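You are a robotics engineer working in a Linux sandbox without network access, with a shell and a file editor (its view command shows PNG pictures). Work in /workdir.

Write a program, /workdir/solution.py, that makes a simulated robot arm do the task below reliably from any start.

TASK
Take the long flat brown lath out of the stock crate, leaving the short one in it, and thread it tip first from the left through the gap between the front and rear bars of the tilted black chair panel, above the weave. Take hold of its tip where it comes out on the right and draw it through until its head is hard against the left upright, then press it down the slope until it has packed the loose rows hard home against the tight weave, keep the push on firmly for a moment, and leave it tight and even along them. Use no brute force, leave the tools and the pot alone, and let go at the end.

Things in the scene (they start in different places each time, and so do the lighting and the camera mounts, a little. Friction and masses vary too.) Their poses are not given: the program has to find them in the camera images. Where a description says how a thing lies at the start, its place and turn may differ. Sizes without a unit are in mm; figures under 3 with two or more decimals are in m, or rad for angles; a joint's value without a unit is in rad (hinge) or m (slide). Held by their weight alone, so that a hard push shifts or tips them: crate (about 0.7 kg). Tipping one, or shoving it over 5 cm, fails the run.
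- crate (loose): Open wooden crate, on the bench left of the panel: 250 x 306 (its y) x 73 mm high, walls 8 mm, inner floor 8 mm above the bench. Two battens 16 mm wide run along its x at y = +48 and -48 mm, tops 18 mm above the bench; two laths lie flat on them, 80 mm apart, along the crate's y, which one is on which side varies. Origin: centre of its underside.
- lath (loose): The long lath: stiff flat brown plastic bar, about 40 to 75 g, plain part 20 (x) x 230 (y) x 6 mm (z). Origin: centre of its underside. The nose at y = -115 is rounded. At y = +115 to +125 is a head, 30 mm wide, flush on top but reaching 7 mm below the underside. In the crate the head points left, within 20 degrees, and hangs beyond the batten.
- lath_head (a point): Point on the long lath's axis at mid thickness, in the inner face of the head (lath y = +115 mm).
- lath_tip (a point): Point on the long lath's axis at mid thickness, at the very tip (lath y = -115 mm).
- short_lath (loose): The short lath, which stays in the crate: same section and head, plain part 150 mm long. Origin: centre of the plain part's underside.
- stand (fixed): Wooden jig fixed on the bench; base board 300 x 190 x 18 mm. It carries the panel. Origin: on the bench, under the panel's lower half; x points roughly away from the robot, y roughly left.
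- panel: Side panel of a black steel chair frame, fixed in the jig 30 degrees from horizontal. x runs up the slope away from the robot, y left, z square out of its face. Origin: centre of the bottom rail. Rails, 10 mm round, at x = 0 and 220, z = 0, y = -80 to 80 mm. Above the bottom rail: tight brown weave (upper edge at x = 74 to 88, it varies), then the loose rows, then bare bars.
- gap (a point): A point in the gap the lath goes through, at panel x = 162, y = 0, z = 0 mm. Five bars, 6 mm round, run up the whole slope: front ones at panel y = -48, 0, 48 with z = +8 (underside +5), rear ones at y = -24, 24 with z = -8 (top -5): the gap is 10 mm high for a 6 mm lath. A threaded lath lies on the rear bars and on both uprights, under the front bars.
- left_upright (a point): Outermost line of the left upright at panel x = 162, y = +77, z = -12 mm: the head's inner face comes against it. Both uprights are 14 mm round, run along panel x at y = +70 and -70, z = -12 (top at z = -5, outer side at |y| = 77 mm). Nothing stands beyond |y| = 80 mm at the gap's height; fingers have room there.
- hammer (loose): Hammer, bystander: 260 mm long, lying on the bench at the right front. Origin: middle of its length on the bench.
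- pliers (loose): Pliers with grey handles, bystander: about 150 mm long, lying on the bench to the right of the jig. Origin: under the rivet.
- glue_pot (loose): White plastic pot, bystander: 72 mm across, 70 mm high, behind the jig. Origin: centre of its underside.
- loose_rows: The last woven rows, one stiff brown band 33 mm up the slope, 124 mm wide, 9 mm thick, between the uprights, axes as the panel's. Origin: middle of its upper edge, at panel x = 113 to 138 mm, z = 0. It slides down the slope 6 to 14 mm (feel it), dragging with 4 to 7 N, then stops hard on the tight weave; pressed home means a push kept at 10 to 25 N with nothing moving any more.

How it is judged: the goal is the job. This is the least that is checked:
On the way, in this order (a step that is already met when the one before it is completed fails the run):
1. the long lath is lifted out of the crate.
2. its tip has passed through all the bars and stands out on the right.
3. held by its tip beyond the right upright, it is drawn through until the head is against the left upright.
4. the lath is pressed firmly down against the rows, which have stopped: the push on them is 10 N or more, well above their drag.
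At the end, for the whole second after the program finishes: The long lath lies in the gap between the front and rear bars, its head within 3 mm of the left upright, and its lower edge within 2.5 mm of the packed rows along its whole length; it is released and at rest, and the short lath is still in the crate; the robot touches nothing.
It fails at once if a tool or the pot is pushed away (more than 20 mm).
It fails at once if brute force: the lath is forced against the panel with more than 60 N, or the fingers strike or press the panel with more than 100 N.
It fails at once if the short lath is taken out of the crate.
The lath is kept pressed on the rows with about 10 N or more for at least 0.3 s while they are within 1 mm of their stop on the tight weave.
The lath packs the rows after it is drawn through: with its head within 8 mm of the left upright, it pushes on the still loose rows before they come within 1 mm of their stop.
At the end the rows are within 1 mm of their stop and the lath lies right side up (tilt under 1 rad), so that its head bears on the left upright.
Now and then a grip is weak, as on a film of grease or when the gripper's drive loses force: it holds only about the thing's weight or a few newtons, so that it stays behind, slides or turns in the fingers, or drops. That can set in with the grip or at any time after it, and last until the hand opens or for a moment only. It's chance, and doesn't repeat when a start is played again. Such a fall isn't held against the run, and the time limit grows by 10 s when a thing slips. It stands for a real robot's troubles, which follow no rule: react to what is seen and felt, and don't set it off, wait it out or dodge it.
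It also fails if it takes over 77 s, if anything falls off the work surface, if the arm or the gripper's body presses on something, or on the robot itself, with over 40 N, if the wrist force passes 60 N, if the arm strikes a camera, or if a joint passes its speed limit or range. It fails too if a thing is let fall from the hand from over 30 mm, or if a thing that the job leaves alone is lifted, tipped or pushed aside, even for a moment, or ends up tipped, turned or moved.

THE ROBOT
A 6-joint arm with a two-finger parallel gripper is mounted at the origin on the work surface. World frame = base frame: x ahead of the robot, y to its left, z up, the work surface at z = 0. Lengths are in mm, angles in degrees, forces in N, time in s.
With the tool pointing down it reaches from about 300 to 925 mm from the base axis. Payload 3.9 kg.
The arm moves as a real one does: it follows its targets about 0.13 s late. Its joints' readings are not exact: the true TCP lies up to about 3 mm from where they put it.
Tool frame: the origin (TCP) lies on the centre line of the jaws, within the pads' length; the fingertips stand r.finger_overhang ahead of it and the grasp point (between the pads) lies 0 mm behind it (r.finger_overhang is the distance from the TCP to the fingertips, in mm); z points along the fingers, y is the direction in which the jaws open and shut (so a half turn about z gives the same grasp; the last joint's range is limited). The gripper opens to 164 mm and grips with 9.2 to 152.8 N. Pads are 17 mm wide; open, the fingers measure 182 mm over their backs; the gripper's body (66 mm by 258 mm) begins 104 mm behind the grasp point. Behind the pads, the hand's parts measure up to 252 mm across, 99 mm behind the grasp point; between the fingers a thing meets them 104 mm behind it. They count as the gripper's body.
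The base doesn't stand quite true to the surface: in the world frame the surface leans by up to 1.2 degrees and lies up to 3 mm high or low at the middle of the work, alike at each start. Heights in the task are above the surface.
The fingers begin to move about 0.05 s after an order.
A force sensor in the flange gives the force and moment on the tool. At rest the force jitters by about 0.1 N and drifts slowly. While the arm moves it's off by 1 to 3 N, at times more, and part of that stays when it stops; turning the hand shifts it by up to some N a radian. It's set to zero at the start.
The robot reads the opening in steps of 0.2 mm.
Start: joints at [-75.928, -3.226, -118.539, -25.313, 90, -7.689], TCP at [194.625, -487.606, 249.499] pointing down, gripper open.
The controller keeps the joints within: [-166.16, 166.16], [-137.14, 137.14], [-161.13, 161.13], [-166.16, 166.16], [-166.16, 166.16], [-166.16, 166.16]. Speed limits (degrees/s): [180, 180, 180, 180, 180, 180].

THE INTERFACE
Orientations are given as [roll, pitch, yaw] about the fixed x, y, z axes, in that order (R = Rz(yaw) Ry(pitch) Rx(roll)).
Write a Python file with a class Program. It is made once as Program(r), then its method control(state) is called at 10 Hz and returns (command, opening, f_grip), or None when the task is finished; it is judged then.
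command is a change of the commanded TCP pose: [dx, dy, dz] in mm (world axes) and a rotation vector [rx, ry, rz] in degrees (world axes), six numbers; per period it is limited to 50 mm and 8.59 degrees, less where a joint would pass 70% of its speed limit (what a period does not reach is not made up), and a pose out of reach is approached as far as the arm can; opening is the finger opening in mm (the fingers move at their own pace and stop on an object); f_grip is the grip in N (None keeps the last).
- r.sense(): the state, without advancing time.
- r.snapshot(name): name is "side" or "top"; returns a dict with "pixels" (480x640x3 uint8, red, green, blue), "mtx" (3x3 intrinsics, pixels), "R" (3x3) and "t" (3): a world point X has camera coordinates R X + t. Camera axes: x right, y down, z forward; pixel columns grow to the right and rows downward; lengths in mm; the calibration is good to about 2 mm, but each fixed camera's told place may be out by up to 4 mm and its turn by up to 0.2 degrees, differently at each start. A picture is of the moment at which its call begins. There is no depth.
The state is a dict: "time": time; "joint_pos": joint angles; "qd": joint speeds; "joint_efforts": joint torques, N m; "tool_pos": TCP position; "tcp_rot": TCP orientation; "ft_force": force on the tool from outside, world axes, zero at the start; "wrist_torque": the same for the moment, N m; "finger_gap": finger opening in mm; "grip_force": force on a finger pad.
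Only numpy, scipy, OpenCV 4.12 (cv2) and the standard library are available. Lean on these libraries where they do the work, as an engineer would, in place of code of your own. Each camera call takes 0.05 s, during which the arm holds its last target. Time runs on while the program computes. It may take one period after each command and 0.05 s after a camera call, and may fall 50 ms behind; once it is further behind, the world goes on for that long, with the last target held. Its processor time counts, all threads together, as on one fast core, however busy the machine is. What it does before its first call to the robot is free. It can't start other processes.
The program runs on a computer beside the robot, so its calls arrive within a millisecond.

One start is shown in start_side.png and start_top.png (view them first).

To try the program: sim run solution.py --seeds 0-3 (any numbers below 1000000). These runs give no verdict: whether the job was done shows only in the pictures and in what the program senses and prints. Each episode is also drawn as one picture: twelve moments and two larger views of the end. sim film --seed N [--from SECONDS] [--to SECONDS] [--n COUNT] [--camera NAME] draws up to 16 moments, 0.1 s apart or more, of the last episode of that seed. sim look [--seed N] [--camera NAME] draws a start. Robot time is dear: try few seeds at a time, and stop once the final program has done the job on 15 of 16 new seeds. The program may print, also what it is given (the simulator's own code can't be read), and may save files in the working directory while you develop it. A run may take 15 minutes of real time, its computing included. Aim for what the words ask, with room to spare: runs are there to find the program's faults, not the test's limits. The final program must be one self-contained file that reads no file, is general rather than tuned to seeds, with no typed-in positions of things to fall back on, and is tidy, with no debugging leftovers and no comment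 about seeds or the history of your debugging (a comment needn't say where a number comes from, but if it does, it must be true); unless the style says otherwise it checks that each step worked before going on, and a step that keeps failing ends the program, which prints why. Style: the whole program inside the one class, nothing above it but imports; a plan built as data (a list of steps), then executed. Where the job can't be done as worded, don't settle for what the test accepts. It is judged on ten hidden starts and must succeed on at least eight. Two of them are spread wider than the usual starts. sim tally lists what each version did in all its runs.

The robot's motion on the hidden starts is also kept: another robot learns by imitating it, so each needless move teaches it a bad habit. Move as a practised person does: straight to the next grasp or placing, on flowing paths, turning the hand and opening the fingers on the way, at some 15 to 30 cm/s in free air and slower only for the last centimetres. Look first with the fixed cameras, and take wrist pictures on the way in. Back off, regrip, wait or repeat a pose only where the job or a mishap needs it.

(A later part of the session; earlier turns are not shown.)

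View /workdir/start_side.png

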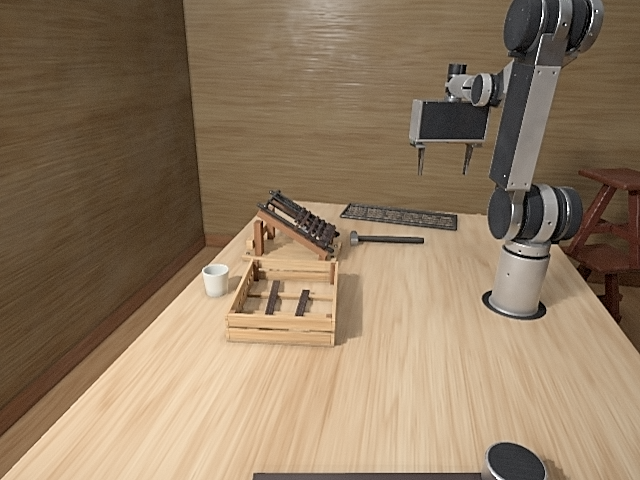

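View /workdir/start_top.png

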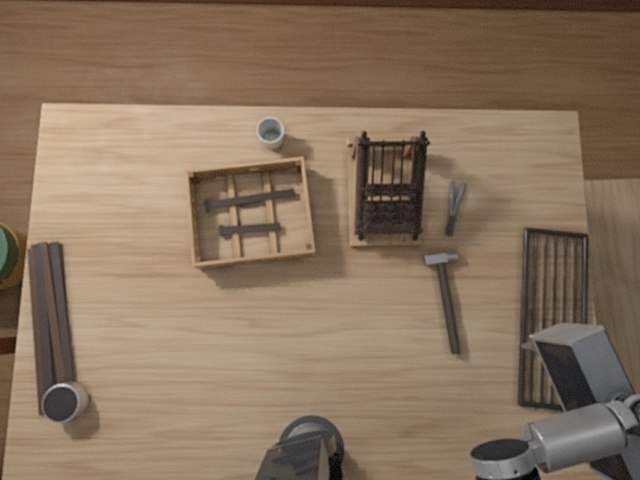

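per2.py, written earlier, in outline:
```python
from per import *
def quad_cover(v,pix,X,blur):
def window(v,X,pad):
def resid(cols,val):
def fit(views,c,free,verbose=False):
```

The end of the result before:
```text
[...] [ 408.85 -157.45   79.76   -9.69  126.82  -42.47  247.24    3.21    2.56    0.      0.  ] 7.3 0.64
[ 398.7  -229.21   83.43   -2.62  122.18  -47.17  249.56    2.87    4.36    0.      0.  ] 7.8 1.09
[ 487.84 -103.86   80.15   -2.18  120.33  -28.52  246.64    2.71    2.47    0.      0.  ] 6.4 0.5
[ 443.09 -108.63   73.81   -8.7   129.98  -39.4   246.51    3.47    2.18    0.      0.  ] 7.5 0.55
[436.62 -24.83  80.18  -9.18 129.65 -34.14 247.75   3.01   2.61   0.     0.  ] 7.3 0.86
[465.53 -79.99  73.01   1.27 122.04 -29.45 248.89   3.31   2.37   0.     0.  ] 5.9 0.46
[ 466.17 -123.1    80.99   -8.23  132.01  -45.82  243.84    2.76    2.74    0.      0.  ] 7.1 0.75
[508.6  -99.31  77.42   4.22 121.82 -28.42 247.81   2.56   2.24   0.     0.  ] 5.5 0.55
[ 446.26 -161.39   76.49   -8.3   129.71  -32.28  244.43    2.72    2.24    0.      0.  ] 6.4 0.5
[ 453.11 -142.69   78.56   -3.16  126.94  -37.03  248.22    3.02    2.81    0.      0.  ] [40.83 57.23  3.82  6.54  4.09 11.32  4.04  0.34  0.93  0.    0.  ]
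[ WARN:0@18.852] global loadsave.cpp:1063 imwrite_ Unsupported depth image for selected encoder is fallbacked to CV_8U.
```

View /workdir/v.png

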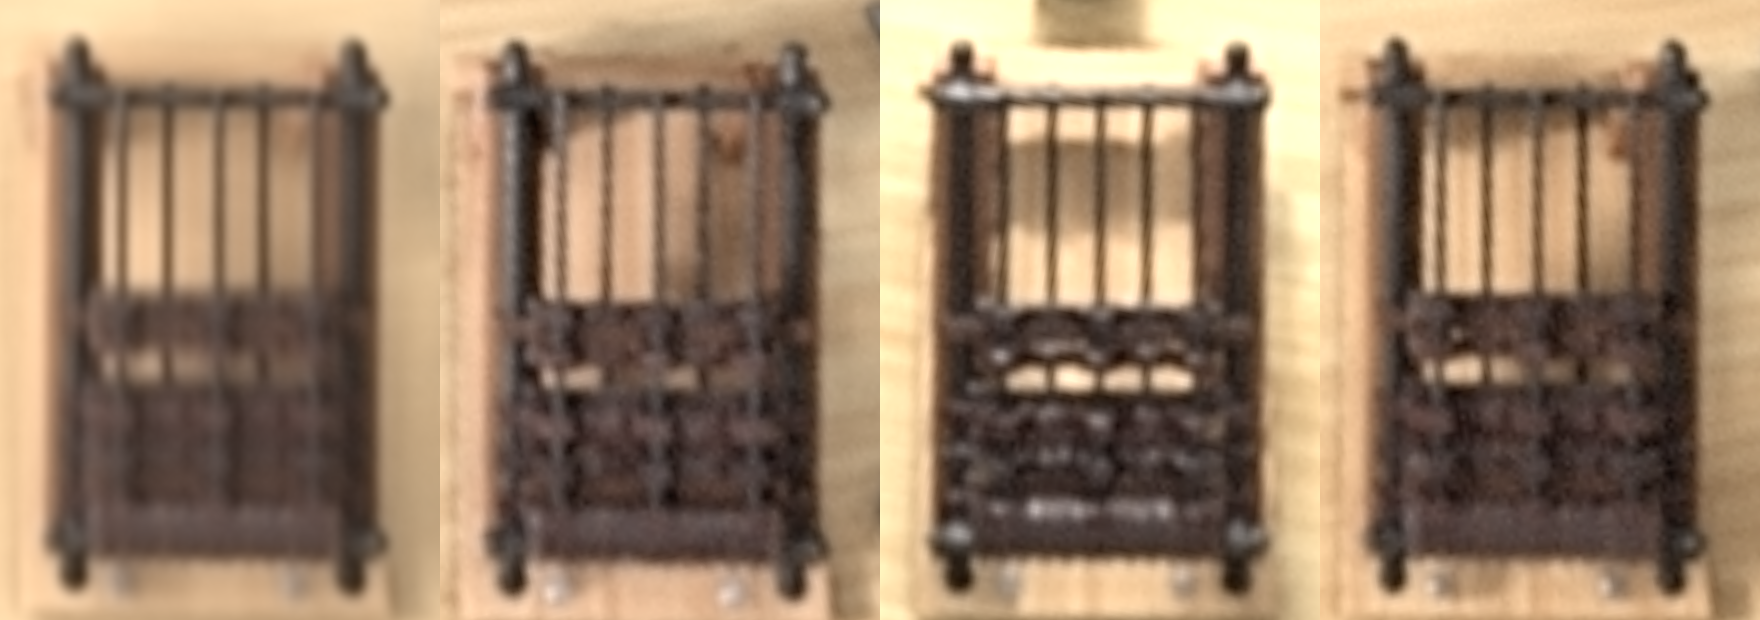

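```bash
cd /workdir; cat > per3.py <<'E'
from per2 import *
from scipy.optimize import minimize
from scipy.ndimage import map_coordinates
def ridge_pts(which):
    P=[];N=[]
    def add(xs,ys,z,n):
        for x in xs:
            for y in ys: P.append((x,y,z));N.append(n)
    if 'b' in which:
        add(np.arange(144,210,3),(-48,0,48),8,(0,7,0));add(np.arange(144,210,3),(-24,24),-8,(0,7,0))
    add([220],np.arange(-56,57,2),0,(10,0,0))
    if 's' in which: add(np.r_[np.arange(-22,-9,1),np.arange(232,245,1)],(-70,70),-12,(0,12,0))
    return np.array(P,float),np.array(N,float)
def refine(v,img,c,z0,which):
    P,N=ridge_pts(which);X=np.r_[P,P+N,P-N];w=np.repeat([1,-.5,-.5],len(P))/len(P)
    def cost(p):
        R=pframe(p[2]);uv=proj(v,np.array([p[0],p[1],z0+55])+(X-[110,0,0])@R.T)[0]
        return w@map_coordinates(img,uv.T[::-1],order=1)
    g=[np.array([c[1]+a,c[2]+b,c[3]+e]) for a in(-4,0,4) for b in(-6,-3,0,3,6) for e in(-4,-2,0,2,4)]
    p=min(g,key=cost)
    s=minimize(cost,p,method='Nelder-Mead',options=dict(initial_simplex=np.r_[[p],p+np.diag([2,2,1])],xatol=.03,fatol=.01))
    return s.x,s.fun
def ltmpl(yaw):
    g=np.stack(np.meshgrid(np.arange(-38,39)*4.,np.arange(-38,39)*4.,indexing='ij'),-1)@rot('z',yaw)[:2,:2]
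    x=abs(g[...,0]);y=g[...,1]
    t=-ndtr((10-x)/5)*ndtr((115-abs(y))/5)-ndtr((15-x)/5)*ndtr((5-abs(y-120))/5)
    return t
def lfit(v,c,z):
    o=np.array([c[1],c[2],z]);R=rot('z',c[3])
    pix,val=window(v,o+np.array([(x,y,0) for x in(-22,22) for y in(-132,140)])@R.T,0)
    def res(p):
        o=np.array([p[0],p[1],z]);R=rot('z',p[2])
        q=lambda w,a,b:quad_cover(v,pix,o+np.array([(-w,a,0),(w,a,0),(w,b,0),(-w,b,0)])@R.T,p[3])
        cov=q(10,p[4],115)+q(15,115,125);s=(pix[:,0]-pix[:,0].mean())/50
        return resid([cov,s*(1-cov),s*s*(1-cov)],val)
    s=least_squares(res,[c[1],c[2],c[3],2,-115],max_nfev=15)
    return s.x,np.std(s.fun)/np.std(val)
if __name__=='__main__':
    np.set_printoptions(precision=2,suppress=True,linewidth=200)
    D=[];ims=[];li=[]
    for f in sorted(glob.glob('d/s*.pkl')):
        d=pickle.load(open(f,'rb'));top=view(d['top'])
        c=coarse(top,ptmpl,130,range(-30,31,3))
        red=cv2.GaussianBlur(top['px'][...,0],(0,0),.6)
        t=time.time();a,e=refine(top,red+top['wood'],c,76,'bs');t=time.time()-t
        o=[refine(top,im,c,76,w)[0]-a for im,w in((red,'b'),(red,'s'),(top['wood'],'bs'))];D.append(np.concatenate(o))
        R=pframe(a[2]);ims.append(rectify(top,np.array([a[0],a[1],131])-110*R[:,0],R,np.arange(270,-40,-.5),np.arange(110,-110,-.5),'px'))
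        xs=np.arange(250,1000,4);ys=np.arange(a[1]+80,750,4);img=rectify(top,np.array([0,0,22]),np.eye(3),xs,ys);best=(-1,)
        for yaw in range(-33,34,3):
            T=ltmpl(yaw).astype('float32');h=int(abs(np.sin(np.radians(yaw)))*32+7);T=T[38-h:39+h]
            m=cv2.matchTemplate(img,T,cv2.TM_CCOEFF_NORMED);i,j=np.unravel_index(m.argmax(),m.shape);best=max(best,(m[i,j],xs[i+h],ys[j+38],yaw))
        l,le=lfit(top,best,22)
        print(a,round(e),round(t,2),D[-1],np.array(best),l,round(le,2))
        li.append(rectify(top,np.array([l[0],l[1],22]),rot('z',l[2]),np.arange(25,-25,-.5),np.arange(150,-150,-.5),'px'))
    print(np.mean(D,0),np.std(D,0))
    cv2.imwrite('v.png',np.hstack([np.vstack([np.mean(ims,0),np.zeros((180,440,3))])]+[np.vstack(li[i:i+8]) for i in(0,8,16)])[...,::-1].clip(0,170).astype('float32').__mul__(1.5).astype('uint8'))
E
OMP_NUM_THREADS=1 python3 per3.py
```

View /workdir/v.png

```text
[ 542.27 -183.6   -11.01] -53 0.01 [ 0.35 -0.28  0.4  -0.64 -1.37 -0.19  0.15  0.73  0.2 ] [  0.84 578.   232.4    3.  ] [ 576.9   229.77    2.33    2.7  -118.86] 0.28
[552.63  19.86  10.36] -85 0.01 [ 0.36 -0.9   0.87 -0.33  0.46 -0.18  1.32  0.5  -0.11] [  0.93 474.   351.86  -3.  ] [ 475.37  350.35   -1.93    3.2  -113.98] 0.24
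[ 549.25 -157.08   -9.18] -69 0.01 [ 0.24 -0.04  0.12 -0.26 -1.45 -0.08  0.08  0.22  0.13] [  0.83 590.   250.92 -12.  ] [ 588.29  247.59  -12.22    3.91 -121.94] 0.33
[ 580.51 -160.12    1.56] -76 0.01 [ 0.44  0.33 -0.22  0.2  -1.45  0.14 -0.41 -0.1   0.54] [  0.84 594.   239.88  -6.  ] [ 592.72  235.21   -7.39    3.98 -120.55] 0.32
[ 545.41 -184.78   -9.55] -64 0.01 [ 1.41 -0.26  0.14 -0.31 -1.33 -0.21  0.55  0.64  0.04] [  0.85 470.   199.22  -6.  ] [ 469.83  195.34   -7.77    2.92 -119.57] 0.27
[ 616.12 -158.34   -4.86] -73 0.01 [ 0.22 -0.08  0.16 -0.02 -0.49 -0.03  0.27  0.3   0.13] [  0.84 586.   197.66 -12.  ] [ 585.13  193.43  -12.47    4.4  -119.95] 0.27
[ 519.93 -152.6    -2.55] -49 0.01 [ 0.66 -0.17  0.07  0.01 -1.62 -0.13 -0.86  1.21 -0.01] [  0.88 566.   255.4   -3.  ] [ 565.13  255.48   -1.91    3.96 -120.86] 0.3
[ 612.95 -171.63   -5.86] -63 0.01 [ 0.66  0.33 -0.3  -0.26 -1.63  0.05  0.43  0.67 -0.03] [  0.87 530.   196.37   6.  ] [ 531.22  190.59    6.42    3.26 -119.17] 0.27
[ 575.37 -129.41    6.69] -74 0.01 [ 0.8   1.31 -1.18  0.22 -1.27 -0.05 -0.03  0.5   0.03] [  0.86 626.   202.59  -3.  ] [ 626.25  198.84   -4.11    3.11 -118.77] 0.3
[ 479.05 -239.57    6.5 ] -55 0.01 [-0.04  0.31 -0.17 -0.2  -1.73  0.13  1.4  -0.03  0.  ] [  0.85 482.   200.43   6.  ] [ 483.09  195.97    6.88    4.7  -123.35] 0.28
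[ 495.53 -224.86   -7.87] -65 0.01 [ 0.56 -0.45  0.4  -0.01 -0.94 -0.4  -0.26  0.39  0.12] [  0.83 402.   171.14   6.  ] [ 403.62  166.05    6.82    4.58 -122.93] 0.39
[ 483.43 -202.41  -10.54] -74 0.01 [ 1.02  0.11 -0.22 -0.61 -1.28 -0.22  0.69  0.13  0.05] [  0.83 426.   213.59  -9.  ] [ 423.89  208.18   -8.71    4.54 -122.79] 0.35
[ 617.25 -166.86   -7.01] -72 0.01 [-0.14 -0.54  0.62 -0.33 -0.25 -0.06  0.83  0.15  0.07] [  0.87 566.   181.14  -9.  ] [ 564.4   179.23   -9.11    4.   -120.26] 0.24
[ 564.88 -195.46   -5.38] -63 0.01 [ 0.68 -0.16  0.21  0.15 -0.88 -0.21 -0.32  0.11  0.13] [  0.87 458.   200.54  -9.  ] [ 456.36  197.98   -9.69    3.41 -119.73] 0.27
[509.82 -66.96   8.29] -62 0.01 [-0.15 -0.93  1.13 -0.18 -1.25 -0.34  1.66  0.49  0.33] [  0.9  434.   329.04   3.  ] [ 435.37  330.18    2.58    3.64 -121.78] 0.28
[ 507.06 -172.86  -10.46] -52 0.01 [ 2.46 -0.55  0.04  1.34  0.   -0.58 -0.12  0.28  0.22] [  0.91 434.   179.14  -3.  ] [ 434.83  180.01   -1.92    3.52 -120.06] 0.24
[ 497.45 -234.03   -3.31] -63 0.01 [ 1.26  0.65 -0.72  0.04 -0.93 -0.27  0.33  0.15  0.13] [  0.89 434.   129.97   9.  ] [ 432.23  132.82    9.      3.54 -121.76] 0.23
[ 581.69 -105.98   -2.88] -48 0.01 [ 0.77 -0.22  0.23 -0.3  -1.26 -0.3  -0.21  0.94 -0.07] [  0.86 482.   290.02   3.  ] [ 480.9   287.27    3.3     2.54 -120.36] 0.28
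[ 539.84 -122.01   -9.44] -61 0.01 [ 1.34  0.29 -0.56  0.28 -0.91 -0.19 -0.25  0.44  0.14] [  0.88 514.   237.99   3.  ] [ 514.49  233.88    2.8     3.18 -115.49] 0.28
[531.58 -37.17 -10.04] -52 0.01 [ 1.68  0.05 -0.18 -0.59 -2.1   0.27 -0.6   0.16  0.47] [  0.89 458.   330.83   0.  ] [ 456.98  325.6     0.4     3.04 -116.08] 0.26
[562.23 -75.54   0.8 ] -66 0.01 [ 0.17 -0.41  0.49  0.13 -1.01 -0.04  0.09  0.5   0.23] [  0.82 582.   292.46   9.  ] [ 584.    287.73    9.91    2.68 -120.4 ] 0.26
[ 562.57 -134.52   -9.42] -51 0.01 [ 0.87 -0.34  0.23 -0.24 -1.29 -0.16  0.3   0.44  0.19] [  0.84 578.   261.48  -9.  ] [ 575.89  252.6    -8.1     2.43 -120.71] 0.25
[602.96 -92.04   3.73] -48 0.01 [ 0.74 -0.54  0.23  0.28 -0.37  0.01 -0.62  2.04  0.01] [  0.88 542.   339.96   6.  ] [ 543.2   336.87    5.1     3.23 -121.12] 0.26
[ 539.69 -173.44   -8.86] -50 0.01 [ 0.79 -0.28  0.23 -0.31 -1.17 -0.12 -0.13  0.78  0.01] [  0.86 482.   226.56  -6.  ] [ 480.77  222.02   -7.48    2.88 -123.74] 0.26
[ 0.72 -0.12  0.08 -0.08 -1.06 -0.13  0.18  0.49  0.12] [0.59 0.48 0.48 0.4  0.57 0.18 0.63 0.44 0.15]
```

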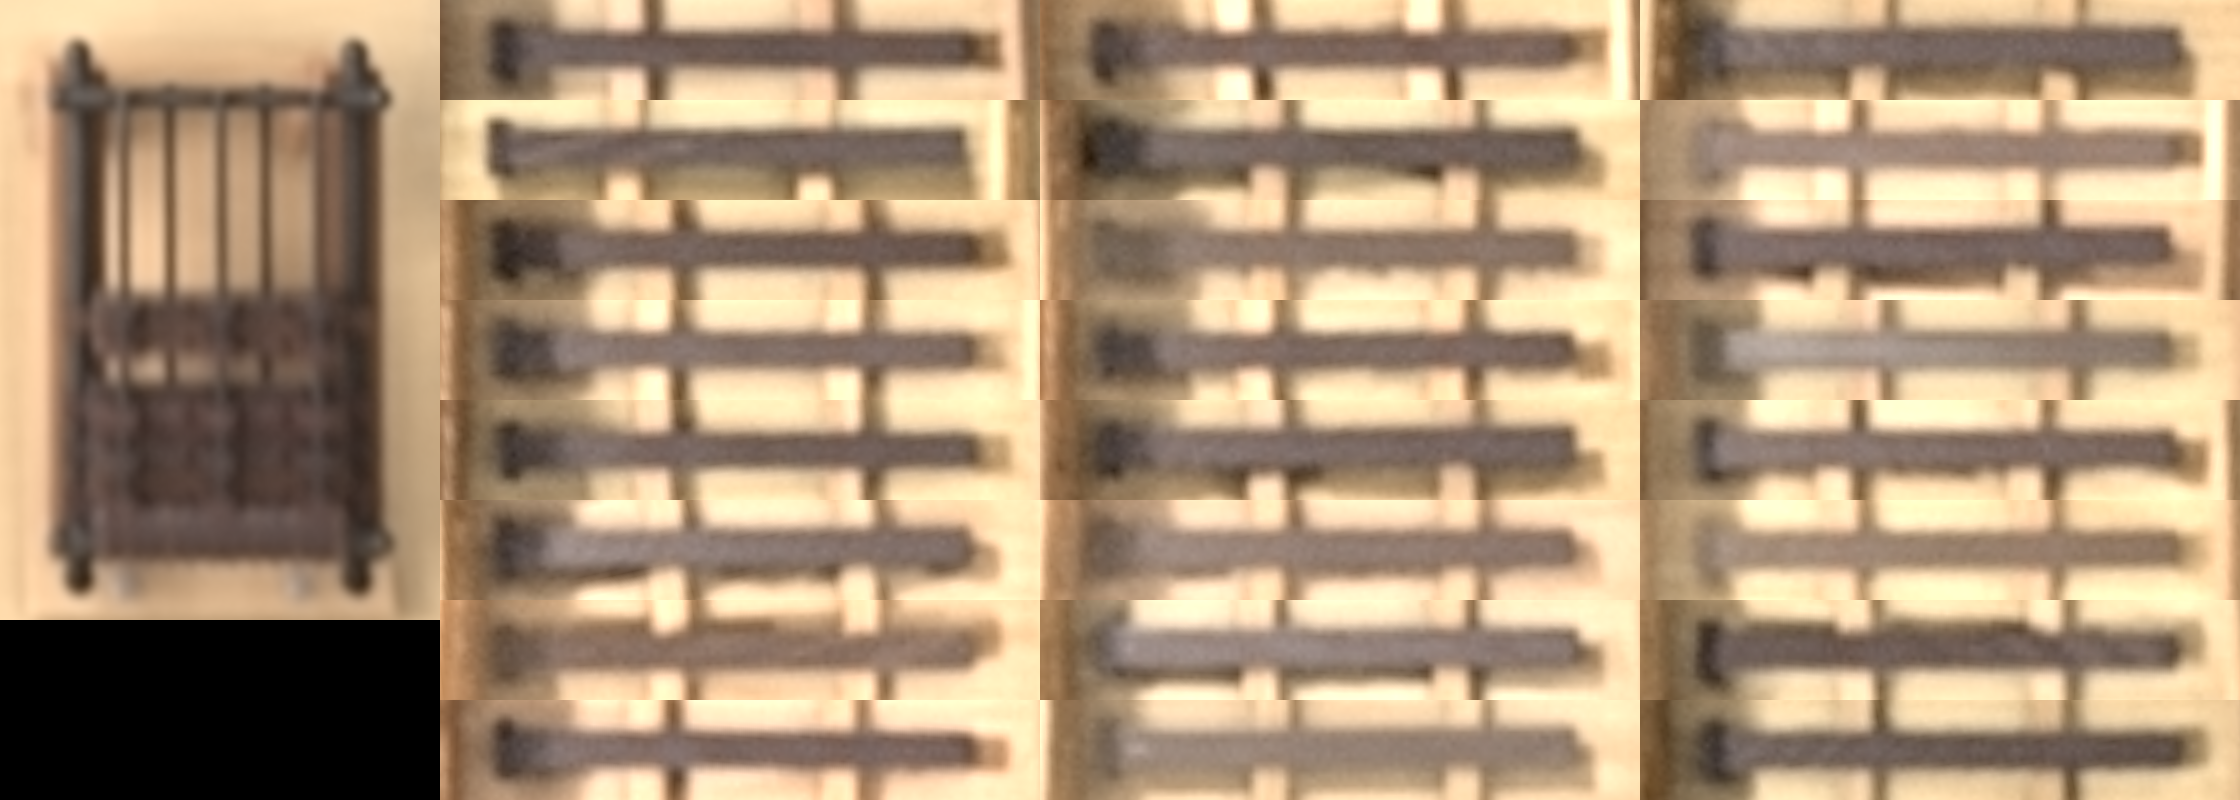

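```bash
cd /workdir; cat > probe.py <<'E'
import numpy as np, pickle
from scipy.spatial.transform import Rotation as Rot
class Program:
    def __init__(s,r):
        s.r=r;s.st=r.sense();s.p=s.st['tool_pos'].copy();s.g=s.run();s.log=[]
    def to(s,q,v):
        d=np.array(q)-s.p;n=max(1,int(np.linalg.norm(d)/v*10))
        for w in np.convolve(np.ones(n)/n,np.ones(3)/3): yield d*w
    def run(s):
        for x,y in((330,-100),(330,480),(760,450),(760,-380)):
            yield from s.to((s.p[0],s.p[1],260 if y==-380 or y==-100 else 120),300)
            yield from s.to((x,y,s.p[2]),300)
            yield from s.to((x,y,25),250)
            for i in range(4): yield np.zeros(3)
            f0=s.st['ft_force'][2]
            while s.st['ft_force'][2]-f0<3: yield np.array([0,0,-.5])
            for i in range(5): yield np.zeros(3)
            print(s.st['tool_pos'],s.p,s.st['ft_force'][2]-f0)
        pickle.dump(s.log,open('d/probe.pkl','wb'))
    def control(s,st):
        s.st=st;s.log.append((s.p.copy(),st))
        d=next(s.g,None)
        if d is None: return None
        s.p=s.p+d
        return np.r_[d,0,0,0],10,20
E
sim run probe.py --seeds 0; python3 -c "
import pickle,numpy as np
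np.set_printoptions(precision=2,suppress=True,linewidth=200)
for p,s in pickle.load(open('d/probe.pkl','rb'))[:130]: print('%.1f'%s['time'],p,s['tool_pos']-p,s['ft_force'],s['wrist_torque']*10,s['finger_gap'])"
```

```text
seed 0: stopped at 6.36 s: the force at the wrist passed 60 N (6.36 s)
  peaks (forces smoothed over 0.04 s; joint_speed as a share of its limit): {'wrist_N': 60.88, 'joint_speed': 0.59}
seed 0 drawn, picture: /workdir/pics/film_25_0.png
1 run
Traceback (most recent call last):
  File "<string>", line 4, in <module>
    for p,s in pickle.load(open('d/probe.pkl','rb'))[:130]: print('%.1f'%s['time'],p,s['tool_pos']-p,s['ft_force'],s['wrist_torque']*10,s['finger_gap'])
                           ~~~~^^^^^^^^^^^^^^^^^^^^
FileNotFoundError: [Errno 2] No such file or directory: 'd/probe.pkl'
```

View /workdir/pics/film_25_0.png

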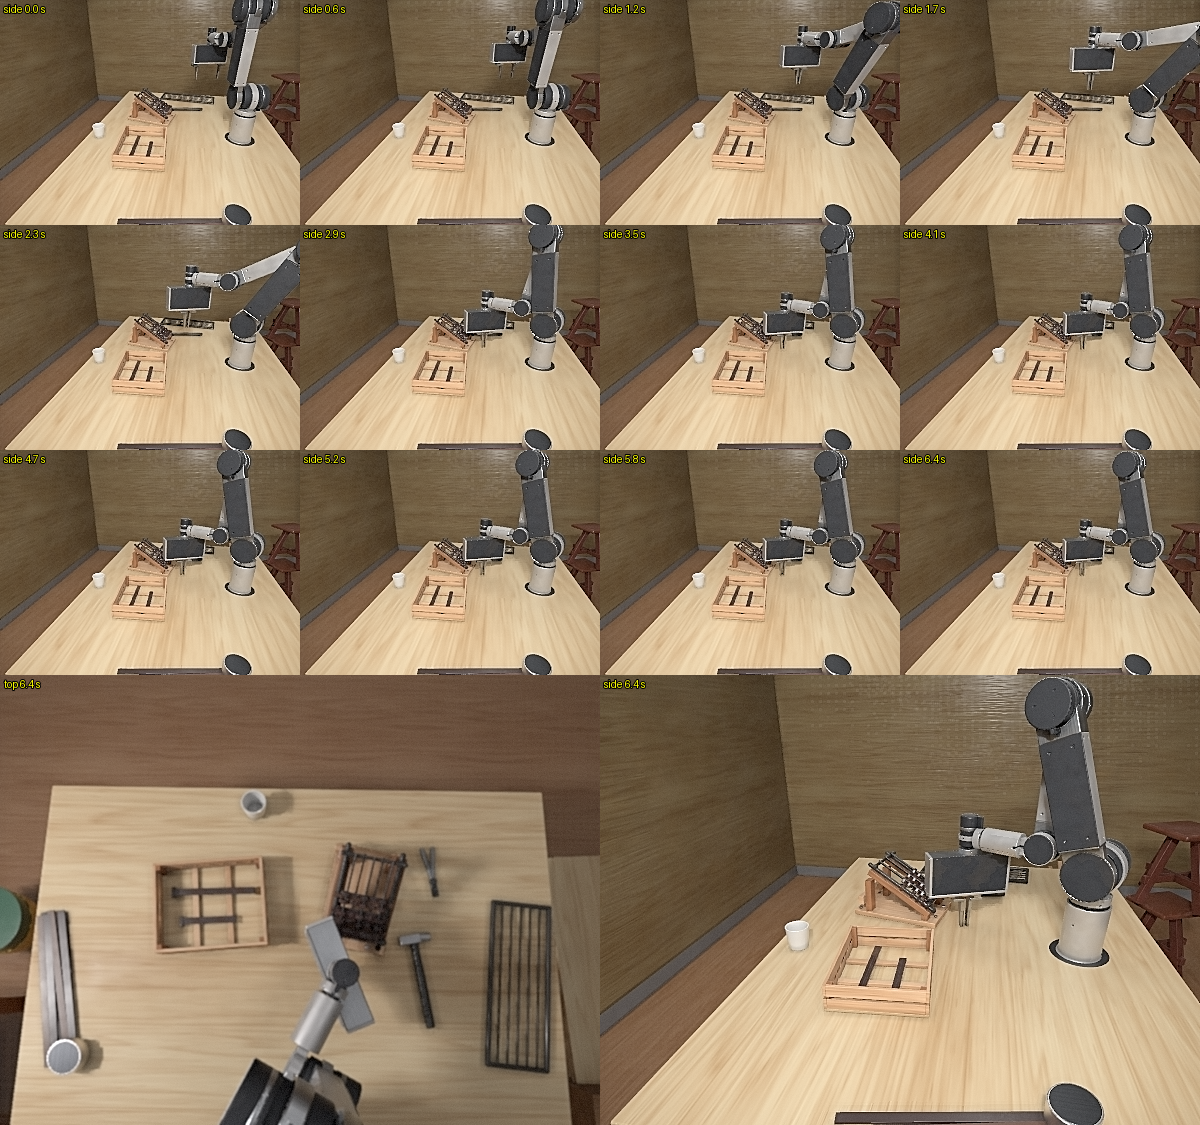

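```bash
cd /workdir; python3 - <<'E'
s=open('probe.py').read()
s=s.replace("(x,y,25)","(x,y,24 if x>400 or y>0 else 14)").replace("np.array([0,0,-.5])","np.array([0,0,-.25])").replace("<3:","<2:")
s=s.replace("""            for i in range(5): yield np.zeros(3)
            print(s.st['tool_pos'],s.p,s.st['ft_force'][2]-f0)
        pickle""","""            print(s.st['tool_pos'],s.p,s.st['ft_force'][2]-f0)
            yield np.array([0,0,.25])
            for i in range(4): yield np.zeros(3)
            pickle""")
open('probe.py','w').write(s)
E
sim run probe.py --seeds 0; python3 -c "
import pickle,numpy as np
np.set_printoptions(precision=2,suppress=True,linewidth=200)
for p,s in pickle.load(open('d/probe.pkl','rb'))[:130]: print('%.1f'%s['time'],p,s['tool_pos']-p,s['ft_force'],s['wrist_torque']*10,s['finger_gap'])"
```

```text
seed 0: ran (35.2 s)
  peaks (forces smoothed over 0.04 s; joint_speed as a share of its limit): {'wrist_N': 49.98, 'joint_speed': 0.64}
  printed:
    [ 346.54552475 -105.27930618   19.06361524] [ 330.   -100.     10.75] 27.308022244936204
    [346.43418892 474.82325089  16.05057019] [330. 480.  14.] 8.70419672064661
    [776.44706627 444.84726613   9.13478664] [760. 450.   7.] 3.8813286380563907
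    [ 776.43356981 -385.20871152   14.50199658] [ 760.  -380.    12.5] 3.0359205024467197
seed 0 drawn, picture: /workdir/pics/film_26_0.png
1 run
0.0 [ 194.57 -487.49  249.37] [0. 0. 0.] [0. 0. 0.] [-0.   -0.01  0.  ] 164.052
0.1 [ 194.57 -487.49  252.91] [ 0.04 -0.08 -2.99] [-0.1  -0.25 -0.47] [-0.09  0.01 -0.04] 160.797
0.2 [ 194.57 -487.49  256.46] [ 0.04 -0.12 -3.98] [-1.    0.29 -0.88] [0.06 0.25 0.11] 147.994
0.3 [ 194.57 -487.49  260.  ] [ 0.07 -0.2  -4.05] [-0.63 -0.43 -0.33] [-0.2   0.22  0.06] 133.238
0.4 [ 198.05 -477.55  260.  ] [-3.05 -8.96 -0.78] [-0.9  -1.18 -0.91] [-1.28  0.66 -0.14] 118.48199999999999
0.5 [ 204.99 -457.68  260.  ] [ -6.86 -20.99   1.15] [-0.89 -2.64  0.49] [-2.58  0.87 -0.03] 103.50899999999999
0.6 [ 215.41 -427.87  260.  ] [-10.91 -32.54   1.04] [-1.44 -2.67 -0.17] [-2.24  0.85 -0.03] 88.53599999999999
0.7 [ 225.83 -398.07  260.  ] [-11.88 -36.22   1.27] [-1.18 -0.99 -0.2 ] [-0.69  0.25  0.05] 73.78
0.8 [ 236.24 -368.26  260.  ] [-11.95 -37.08   1.46] [-0.74 -0.15 -0.43] [-0.15 -0.   -0.02] 58.806999999999995
0.9 [ 246.66 -338.45  260.  ] [-11.87 -37.19   1.52] [-0.53 -0.59 -0.32] [ 0.03  0.02 -0.  ] 43.833999999999996
1.0 [ 257.08 -308.65  260.  ] [-11.83 -37.24   1.48] [-0.29 -0.07 -0.82] [-0.    0.11  0.04] 29.078
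1.1 [ 267.5  -278.84  260.  ] [-11.75 -37.19   1.42] [-0.15 -0.14 -0.53] [ 0.03  0.11 -0.05] 14.539
1.2 [ 277.91 -249.03  260.  ] [-11.65 -37.21   1.41] [ 0.62  0.53 -0.73] [0.04 0.04 0.11] 10.633000000000001
1.3 [ 288.33 -219.23  260.  ] [-11.62 -37.22   1.35] [-1.11 -0.32 -0.33] [ 0.14  0.19 -0.04] 9.982
1.4 [ 298.75 -189.42  260.  ] [-11.57 -37.26   1.3 ] [-0.2   1.07 -0.6 ] [0.13 0.02 0.03] 9.982
1.5 [ 309.17 -159.61  260.  ] [-11.57 -37.25   1.22] [-0.17  0.81 -0.29] [0.31 0.04 0.02] 9.982
1.6 [ 319.58 -129.81  260.  ] [-11.55 -37.3    1.15] [-0.17  0.79 -0.41] [-0.02  0.09  0.07] 9.982
1.7 [ 326.53 -109.94  260.  ] [ -8.74 -28.9    1.16] [ 0.12  1.03 -0.32] [ 1.48 -0.36  0.02] 9.982
1.8 [ 330. -100.  260.] [ -5.15 -17.42   1.12] [ 0.15  1.68 -0.43] [ 2.09 -0.49 -0.05] 9.982
1.9 [ 330.   -100.    250.89] [-1.38 -5.13  8.86] [0.59 1.94 1.21] [ 2.41 -0.35 -0.01] 9.982
2.0 [ 330.   -100.    232.67] [ 0.15 -1.48 19.42] [-0.06  0.45  2.  ] [ 0.77 -0.14  0.1 ] 9.982
2.1 [ 330.   -100.    205.33] [ 0.82 -0.84 30.39] [-0.29  0.14  2.47] [ 0.2  -0.09  0.06] 9.982
2.2 [ 330. -100.  178.] [ 1.13 -0.85 33.47] [-1.18  0.23  0.62] [0.45 0.13 0.03] 9.982
2.3 [ 330.   -100.    150.67] [ 1.34 -0.96 33.94] [-0.25  0.99  0.56] [ 0.25 -0.04 -0.04] 9.982
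2.4 [ 330.   -100.    123.33] [ 1.58 -1.04 33.84] [-0.02  0.28 -0.52] [0.2  0.08 0.04] 9.982
2.5 [ 330. -100.   96.] [ 1.94 -1.25 33.75] [-0.38  0.04 -0.13] [ 0.15 -0.02  0.07] 9.982
2.6 [ 330.   -100.     68.67] [ 2.2  -1.4  33.51] [-0.36 -0.49 -0.22] [ 0.03 -0.07 -0.  ] 9.982
2.7 [ 330.   -100.     41.33] [ 3.2  -1.55 34.33] [-1.78  1.27 -1.59] [ 0.72  1.65 -0.01] 9.982
2.8 [ 330.   -100.     23.11] [ 8.02 -2.82 30.03] [ 0.53 -0.16 -1.59] [-0.11 -0.16 -0.07] 9.982
2.9 [ 330. -100.   14.] [12.38 -4.09 21.88] [ 0.86 -0.42 -1.12] [-0.15 -0.84  0.08] 9.982
3.0 [ 330. -100.   14.] [14.61 -4.65 11.7 ] [ 0.12 -0.75 -1.66] [-0.14 -0.93  0.03] 9.982
3.1 [ 330. -100.   14.] [15.3  -4.83  8.57] [ 0.41  0.51 -0.42] [-0.06 -0.67  0.06] 9.982
3.2 [ 330. -100.   14.] [15.6  -4.9   8.07] [-0.11 -0.18  0.  ] [ 0.   -0.51  0.07] 9.982
3.3 [ 330. -100.   14.] [15.77 -4.96  8.  ] [0.   0.06 0.05] [ 0.02 -0.43 -0.05] 9.982
3.4 [ 330.   -100.     13.75] [15.78 -4.95  8.12] [-0.15 -0.01  0.21] [-0.06 -0.33 -0.08] 9.982
3.5 [ 330.  -100.    13.5] [15.82 -4.98  8.13] [-0.24  0.36  0.24] [ 0.08 -0.24  0.05] 9.982
3.6 [ 330.   -100.     13.25] [15.87 -5.02  8.08] [-0.62  0.27 -0.03] [ 0.09 -0.14 -0.  ] 9.982
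3.7 [ 330. -100.   13.] [16.   -5.08  8.08] [-0.47  0.25 -0.03] [ 0.16 -0.28 -0.  ] 9.982
3.8 [ 330.   -100.     12.75] [16.07 -5.12  8.08] [-0.37  0.1  -0.07] [-0.08 -0.37 -0.02] 9.982
3.9 [ 330.  -100.    12.5] [16.16 -5.19  8.11] [-0.35 -0.2  -0.15] [-0.02 -0.27 -0.02] 9.982
4.0 [ 330.   -100.     12.25] [16.19 -5.2   8.1 ] [-0.8   0.41 -0.06] [ 0.14 -0.3  -0.03] 9.982
4.1 [ 330. -100.   12.] [16.25 -5.21  8.14] [-0.56  0.17  0.1 ] [ 0.11 -0.3   0.08] 9.982
4.2 [ 330.   -100.     11.75] [16.31 -5.23  8.16] [-0.43  0.46  0.3 ] [ 0.13 -0.26 -0.07] 9.982
4.3 [ 330.  -100.    11.5] [16.37 -5.22  8.17] [-0.19  0.34  0.13] [ 0.09 -0.43  0.01] 9.982
4.4 [ 330.   -100.     11.25] [16.4  -5.25  8.18] [-0.66  0.33  0.06] [ 0.01 -0.17  0.09] 9.982
4.5 [ 330. -100.   11.] [16.51 -5.3   8.22] [-1.08  0.77  2.03] [ 1.46  2.6  -0.17] 9.982
4.6 [ 330.   -100.     10.75] [16.55 -5.28  8.31] [-17.85   9.85  27.36] [25.66 50.38 -0.7 ] 9.982
4.7 [ 330. -100.   11.] [16.57 -5.31  8.01] [-27.59  14.57  41.01] [38.39 76.99 -0.7 ] 9.982
4.8 [ 330. -100.   11.] [16.57 -5.3   8.02] [-26.56  13.93  40.2 ] [36.93 74.89 -0.93] 9.982
4.9 [ 330. -100.   11.] [16.59 -5.33  8.03] [-26.41  13.8   39.98] [36.58 74.34 -0.8 ] 9.982
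5.0 [ 330. -100.   11.] [16.55 -5.32  8.01] [-26.65  13.76  40.27] [36.56 74.46 -0.86] 9.982
5.1 [ 330. -100.   11.] [16.58 -5.32  8.03] [-26.5   13.56  40.02] [36.48 74.28 -0.84] 9.982
5.2 [ 330.   -100.     23.11] [15.5  -4.73 -2.92] [ 0.36 -0.75 -1.83] [-0.53 -1.28 -0.  ] 9.982
5.3 [ 330.   -100.     47.33] [ 11.86  -2.79 -19.15] [-0.22  0.7  -4.19] [0.66 0.26 0.06] 9.982
5.4 [ 330.   -100.     83.67] [ 12.22  -3.02 -35.96] [-0.93  0.6  -3.57] [-0.24 -0.55 -0.01] 9.982
5.5 [ 330.   -100.    107.89] [ 13.59  -3.71 -33.97] [-0.75 -0.39 -0.46] [-0.15 -0.73 -0.01] 9.982
5.6 [ 330. -100.  120.] [ 14.14  -4.03 -22.02] [-0.39  0.29  1.88] [ 0.03 -0.6   0.01] 9.982
5.7 [330.   -89.82 120.  ] [ 14.02 -12.62  -7.26] [-0.1  -1.62  2.05] [-1.63 -0.58  0.04] 9.982
5.8 [330.   -69.47 120.  ] [ 13.63 -24.23  -2.7 ] [-1.42 -1.39 -1.12] [-1.41  1.05  0.08] 9.982
5.9 [330.   -38.95 120.  ] [ 14.57 -37.35  -0.87] [-0.37 -3.65  0.97] [-2.62 -0.51  0.07] 9.982
6.0 [330.    -8.42 120.  ] [ 14.73 -41.33  -0.77] [ 0.97 -0.17  0.08] [-0.72 -0.52  0.06] 9.982
6.1 [330.    22.11 120.  ] [ 14.83 -42.34  -0.77] [0.05 0.42 0.39] [-0.09 -0.42  0.01] 9.982
6.2 [330.    52.63 120.  ] [ 14.74 -42.78  -0.77] [ 0.4  -0.31  1.06] [ 0.08 -1.11  0.06] 9.982
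6.3 [330.    83.16 120.  ] [ 13.42 -42.99  -1.63] [-1.44 -0.92 -0.48] [ 0.04 -0.18  0.02] 9.982
6.4 [330.   113.68 120.  ] [ 13.37 -43.41  -1.58] [-0.56 -0.28 -0.69] [ 0.11 -0.5  -0.12] 9.982
6.5 [330.   144.21 120.  ] [ 13.4  -43.83  -1.51] [-1.24 -0.53 -0.68] [-0.13 -0.35 -0.08] 9.982
6.6 [330.   174.74 120.  ] [ 13.44 -44.24  -1.44] [-0.48 -1.02 -0.39] [-0.04 -0.57 -0.12] 9.982
6.7 [330.   205.26 120.  ] [ 13.51 -44.57  -1.37] [ 1.12 -0.25  0.29] [ 0.12 -0.49 -0.09] 9.982
6.8 [330.   235.79 120.  ] [ 13.61 -44.91  -1.29] [-0.61 -0.38 -0.53] [ 0.18 -0.26  0.01] 9.982
6.9 [330.   266.32 120.  ] [ 13.7  -45.19  -1.25] [-0.74 -0.68  1.58] [-0.09 -0.41  0.01] 9.982
7.0 [330.   296.84 120.  ] [ 13.78 -45.46  -1.27] [-0.26 -0.03 -0.1 ] [ 0.12 -0.32 -0.11] 9.982
7.1 [330.   327.37 120.  ] [ 13.9  -45.65  -1.26] [-0.03  0.26  0.39] [ 0.13 -0.31 -0.14] 9.982
7.2 [330.   357.89 120.  ] [ 14.21 -45.69  -1.13] [-0.44  0.09 -0.16] [ 0.23 -0.43  0.05] 9.982
7.3 [330.   388.42 120.  ] [ 14.55 -45.69  -0.95] [-0.1  -0.61 -0.58] [-0.08 -0.4  -0.16] 9.982
7.4 [330.   418.95 120.  ] [ 14.6  -45.78  -1.04] [-0.38 -0.21  0.69] [-0.12 -0.34 -0.  ] 9.982
7.5 [330.   449.47 120.  ] [ 14.76 -45.82  -1.04] [-0.12 -0.04  0.16] [ 0.19 -0.58 -0.01] 9.982
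7.6 [330.   469.82 120.  ] [ 14.68 -37.11  -1.15] [ 0.12  1.47 -0.59] [ 1.94 -0.55  0.08] 9.982
7.7 [330. 480. 120.] [ 14.42 -25.32  -1.29] [-0.27  2.14 -0.75] [ 2.41 -0.41 -0.13] 9.982
7.8 [330.   480.   109.33] [ 14.4  -12.58   8.05] [-0.09  2.28  1.55] [ 2.49 -0.17 -0.1 ] 9.982
7.9 [330. 480.  88.] [15.49 -7.47 21.6 ] [0.12 1.68 3.01] [ 1.32 -0.62  0.04] 9.982
8.0 [330. 480.  56.] [16.55 -5.6  35.52] [-0.66  0.52  2.91] [ 0.64 -0.49 -0.08] 9.982
8.1 [330.   480.    34.67] [16.28 -5.85 29.87] [ 0.12  0.43 -0.69] [ 0.13 -0.31 -0.06] 9.982
8.2 [330. 480.  24.] [15.56 -6.6  17.85] [-0.85  0.28 -1.76] [-0.01 -0.22  0.05] 9.982
8.3 [330. 480.  24.] [15.21 -6.97  4.9 ] [-0.1  -0.2  -2.46] [-0.11 -0.06  0.04] 9.982
8.4 [330. 480.  24.] [15.71 -6.45  1.66] [-0.32  0.02 -0.16] [ 0.33 -0.43  0.01] 9.982
8.5 [330. 480.  24.] [16.06 -5.94  1.48] [0.08 0.25 0.08] [ 0.15 -0.35 -0.07] 9.982
8.6 [330. 480.  24.] [16.14 -5.74  1.55] [-0.21  0.02  0.24] [ 0.13 -0.22  0.11] 9.982
8.7 [330.   480.    23.75] [16.09 -5.69  1.69] [-0.18  0.07  0.16] [ 0.02 -0.17  0.05] 9.982
8.8 [330.  480.   23.5] [16.01 -5.62  1.64] [-0.06  0.    0.15] [ 0.14 -0.19  0.  ] 9.982
8.9 [330.   480.    23.25] [16.07 -5.6   1.66] [-0.45  0.06 -0.11] [ 0.11 -0.26  0.02] 9.982
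9.0 [330. 480.  23.] [16.21 -5.43  1.74] [-0.41 -0.09  0.21] [-0.06 -0.12 -0.15] 9.982
9.1 [330.   480.    22.75] [16.29 -5.35  1.77] [-0.56  0.07  0.11] [ 0.03 -0.15  0.02] 9.982
9.2 [330.  480.   22.5] [16.34 -5.3   1.8 ] [-0.41 -0.21  0.13] [-0.01 -0.22  0.02] 9.982
9.3 [330.   480.    22.25] [16.36 -5.23  1.86] [-0.35 -0.22  0.37] [ 0.03 -0.18  0.  ] 9.982
9.4 [330. 480.  22.] [16.41 -5.18  1.88] [-0.12 -0.13  0.19] [ 0.06 -0.14 -0.06] 9.982
9.5 [330.   480.    21.75] [16.45 -5.13  1.93] [-0.49 -0.15 -0.06] [-0.06 -0.16 -0.03] 9.982
9.6 [330.  480.   21.5] [16.46 -5.12  1.94] [-0.26 -0.25  0.36] [ 0.02 -0.18 -0.02] 9.982
9.7 [330.   480.    21.25] [16.49 -5.07  1.98] [-0.39 -0.44  0.27] [-0.   -0.13 -0.07] 9.982
9.8 [330. 480.  21.] [16.57 -5.06  2.01] [-0.27 -0.18  0.04] [-0.02 -0.2  -0.06] 9.982
9.9 [330.   480.    20.75] [16.6  -5.01  2.05] [-0.43 -0.2   0.26] [-0.1  -0.26 -0.08] 9.982
10.0 [330.  480.   20.5] [16.63 -4.94  2.09] [-0.25 -0.6   0.37] [-0.21 -0.21  0.09] 9.982
10.1 [330.   480.    20.25] [16.7  -4.91  2.14] [-0.44 -0.44  0.64] [-0.04 -0.23 -0.06] 9.982
10.2 [330. 480.  20.] [16.73 -4.86  2.13] [-0.32 -0.36  0.42] [-0.04 -0.27 -0.11] 9.982
10.3 [330.   480.    19.75] [16.72 -4.82  2.18] [-0.1  -0.42  0.63] [ 0.01 -0.36 -0.02] 9.982
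10.4 [330.  480.   19.5] [16.62 -4.99  2.07] [-0.31 -0.02  0.38] [-0.01 -0.28 -0.04] 9.982
10.5 [330.   480.    19.25] [16.49 -5.12  1.93] [-0.13  0.23  0.49] [ 0.11 -0.21  0.03] 9.982
10.6 [330. 480.  19.] [16.49 -5.16  1.93] [0.14 0.15 0.72] [ 0.04 -0.26  0.09] 9.982
10.7 [330.   480.    18.75] [16.42 -5.18  1.88] [0.16 0.13 0.4 ] [ 0.09 -0.27 -0.01] 9.982
10.8 [330.  480.   18.5] [16.41 -5.19  1.89] [-0.28  0.12  0.34] [ 0.22 -0.26  0.04] 9.982
10.9 [330.   480.    18.25] [16.43 -5.17  1.9 ] [-0.1   0.32  0.71] [ 0.09 -0.29 -0.01] 9.982
11.0 [330. 480.  18.] [16.41 -5.17  1.91] [ 0.14  0.3  -0.02] [ 0.1  -0.31  0.04] 9.982
11.1 [330.   480.    17.75] [16.41 -5.19  1.89] [-0.22 -0.21  0.22] [ 0.06 -0.32 -0.07] 9.982
11.2 [330.  480.   17.5] [16.4  -5.19  1.89] [-0.27  0.15  0.03] [-0.03 -0.29  0.02] 9.982
11.3 [330.   480.    17.25] [16.36 -5.2   1.88] [-0.52 -0.02  0.13] [ 0.07 -0.06  0.03] 9.982
11.4 [330. 480.  17.] [16.43 -5.18  1.92] [-0.65  0.01  0.31] [ 0.06 -0.09  0.03] 9.982
11.5 [330.   480.    16.75] [16.36 -5.22  1.83] [-0.59  0.29 -0.32] [ 0.12 -0.26  0.08] 9.982
11.6 [330.  480.   16.5] [16.41 -5.23  1.86] [-0.59  0.18  0.02] [ 0.14 -0.25 -0.01] 9.982
11.7 [330.   480.    16.25] [16.34 -5.21  1.86] [-0.38  0.1  -0.2 ] [ 0.11 -0.29 -0.02] 9.982
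11.8 [330. 480.  16.] [16.39 -5.19  1.89] [0.09 0.3  0.2 ] [ 0.14 -0.3  -0.05] 9.982
11.9 [330.   480.    15.75] [16.39 -5.21  1.88] [ 0.15  0.04 -0.15] [ 0.15 -0.31 -0.  ] 9.982
12.0 [330.  480.   15.5] [16.4  -5.19  1.9 ] [ 0.05  0.12 -0.  ] [-0.01 -0.28 -0.04] 9.982
12.1 [330.   480.    15.25] [16.4  -5.25  1.85] [-0.1  -0.11 -0.25] [-0.02 -0.23 -0.05] 9.982
12.2 [330. 480.  15.] [16.4  -5.22  1.87] [0.14 0.13 0.07] [ 0.01 -0.31  0.06] 9.982
12.3 [330.   480.    14.75] [16.4  -5.19  1.88] [-0.33  0.45 -0.21] [ 0.28 -0.25 -0.02] 9.982
12.4 [330.  480.   14.5] [16.38 -5.23  1.85] [-0.45  0.41  0.23] [ 0.19 -0.29  0.02] 9.982
12.5 [330.   480.    14.25] [16.38 -5.2   1.9 ] [0.04 0.18 0.92] [-0.04  0.01 -0.03] 9.982
12.6 [330. 480.  14.] [16.43 -5.18  2.05] [-3.15 -4.    8.94] [-12.21  10.54   0.54] 9.982
12.7 [330.   480.    14.25] [16.41 -5.15  1.78] [-4.38 -5.21 11.31] [-16.16  13.62   0.74] 9.982
12.8 [330.   480.    14.25] [16.46 -5.13  1.82] [-4.44 -5.08 11.42] [-15.93  13.24   0.64] 9.982
12.9 [330.   480.    14.25] [16.45 -5.18  1.79] [-4.37 -5.01 11.48] [-15.99  13.38   0.6 ] 9.982
```

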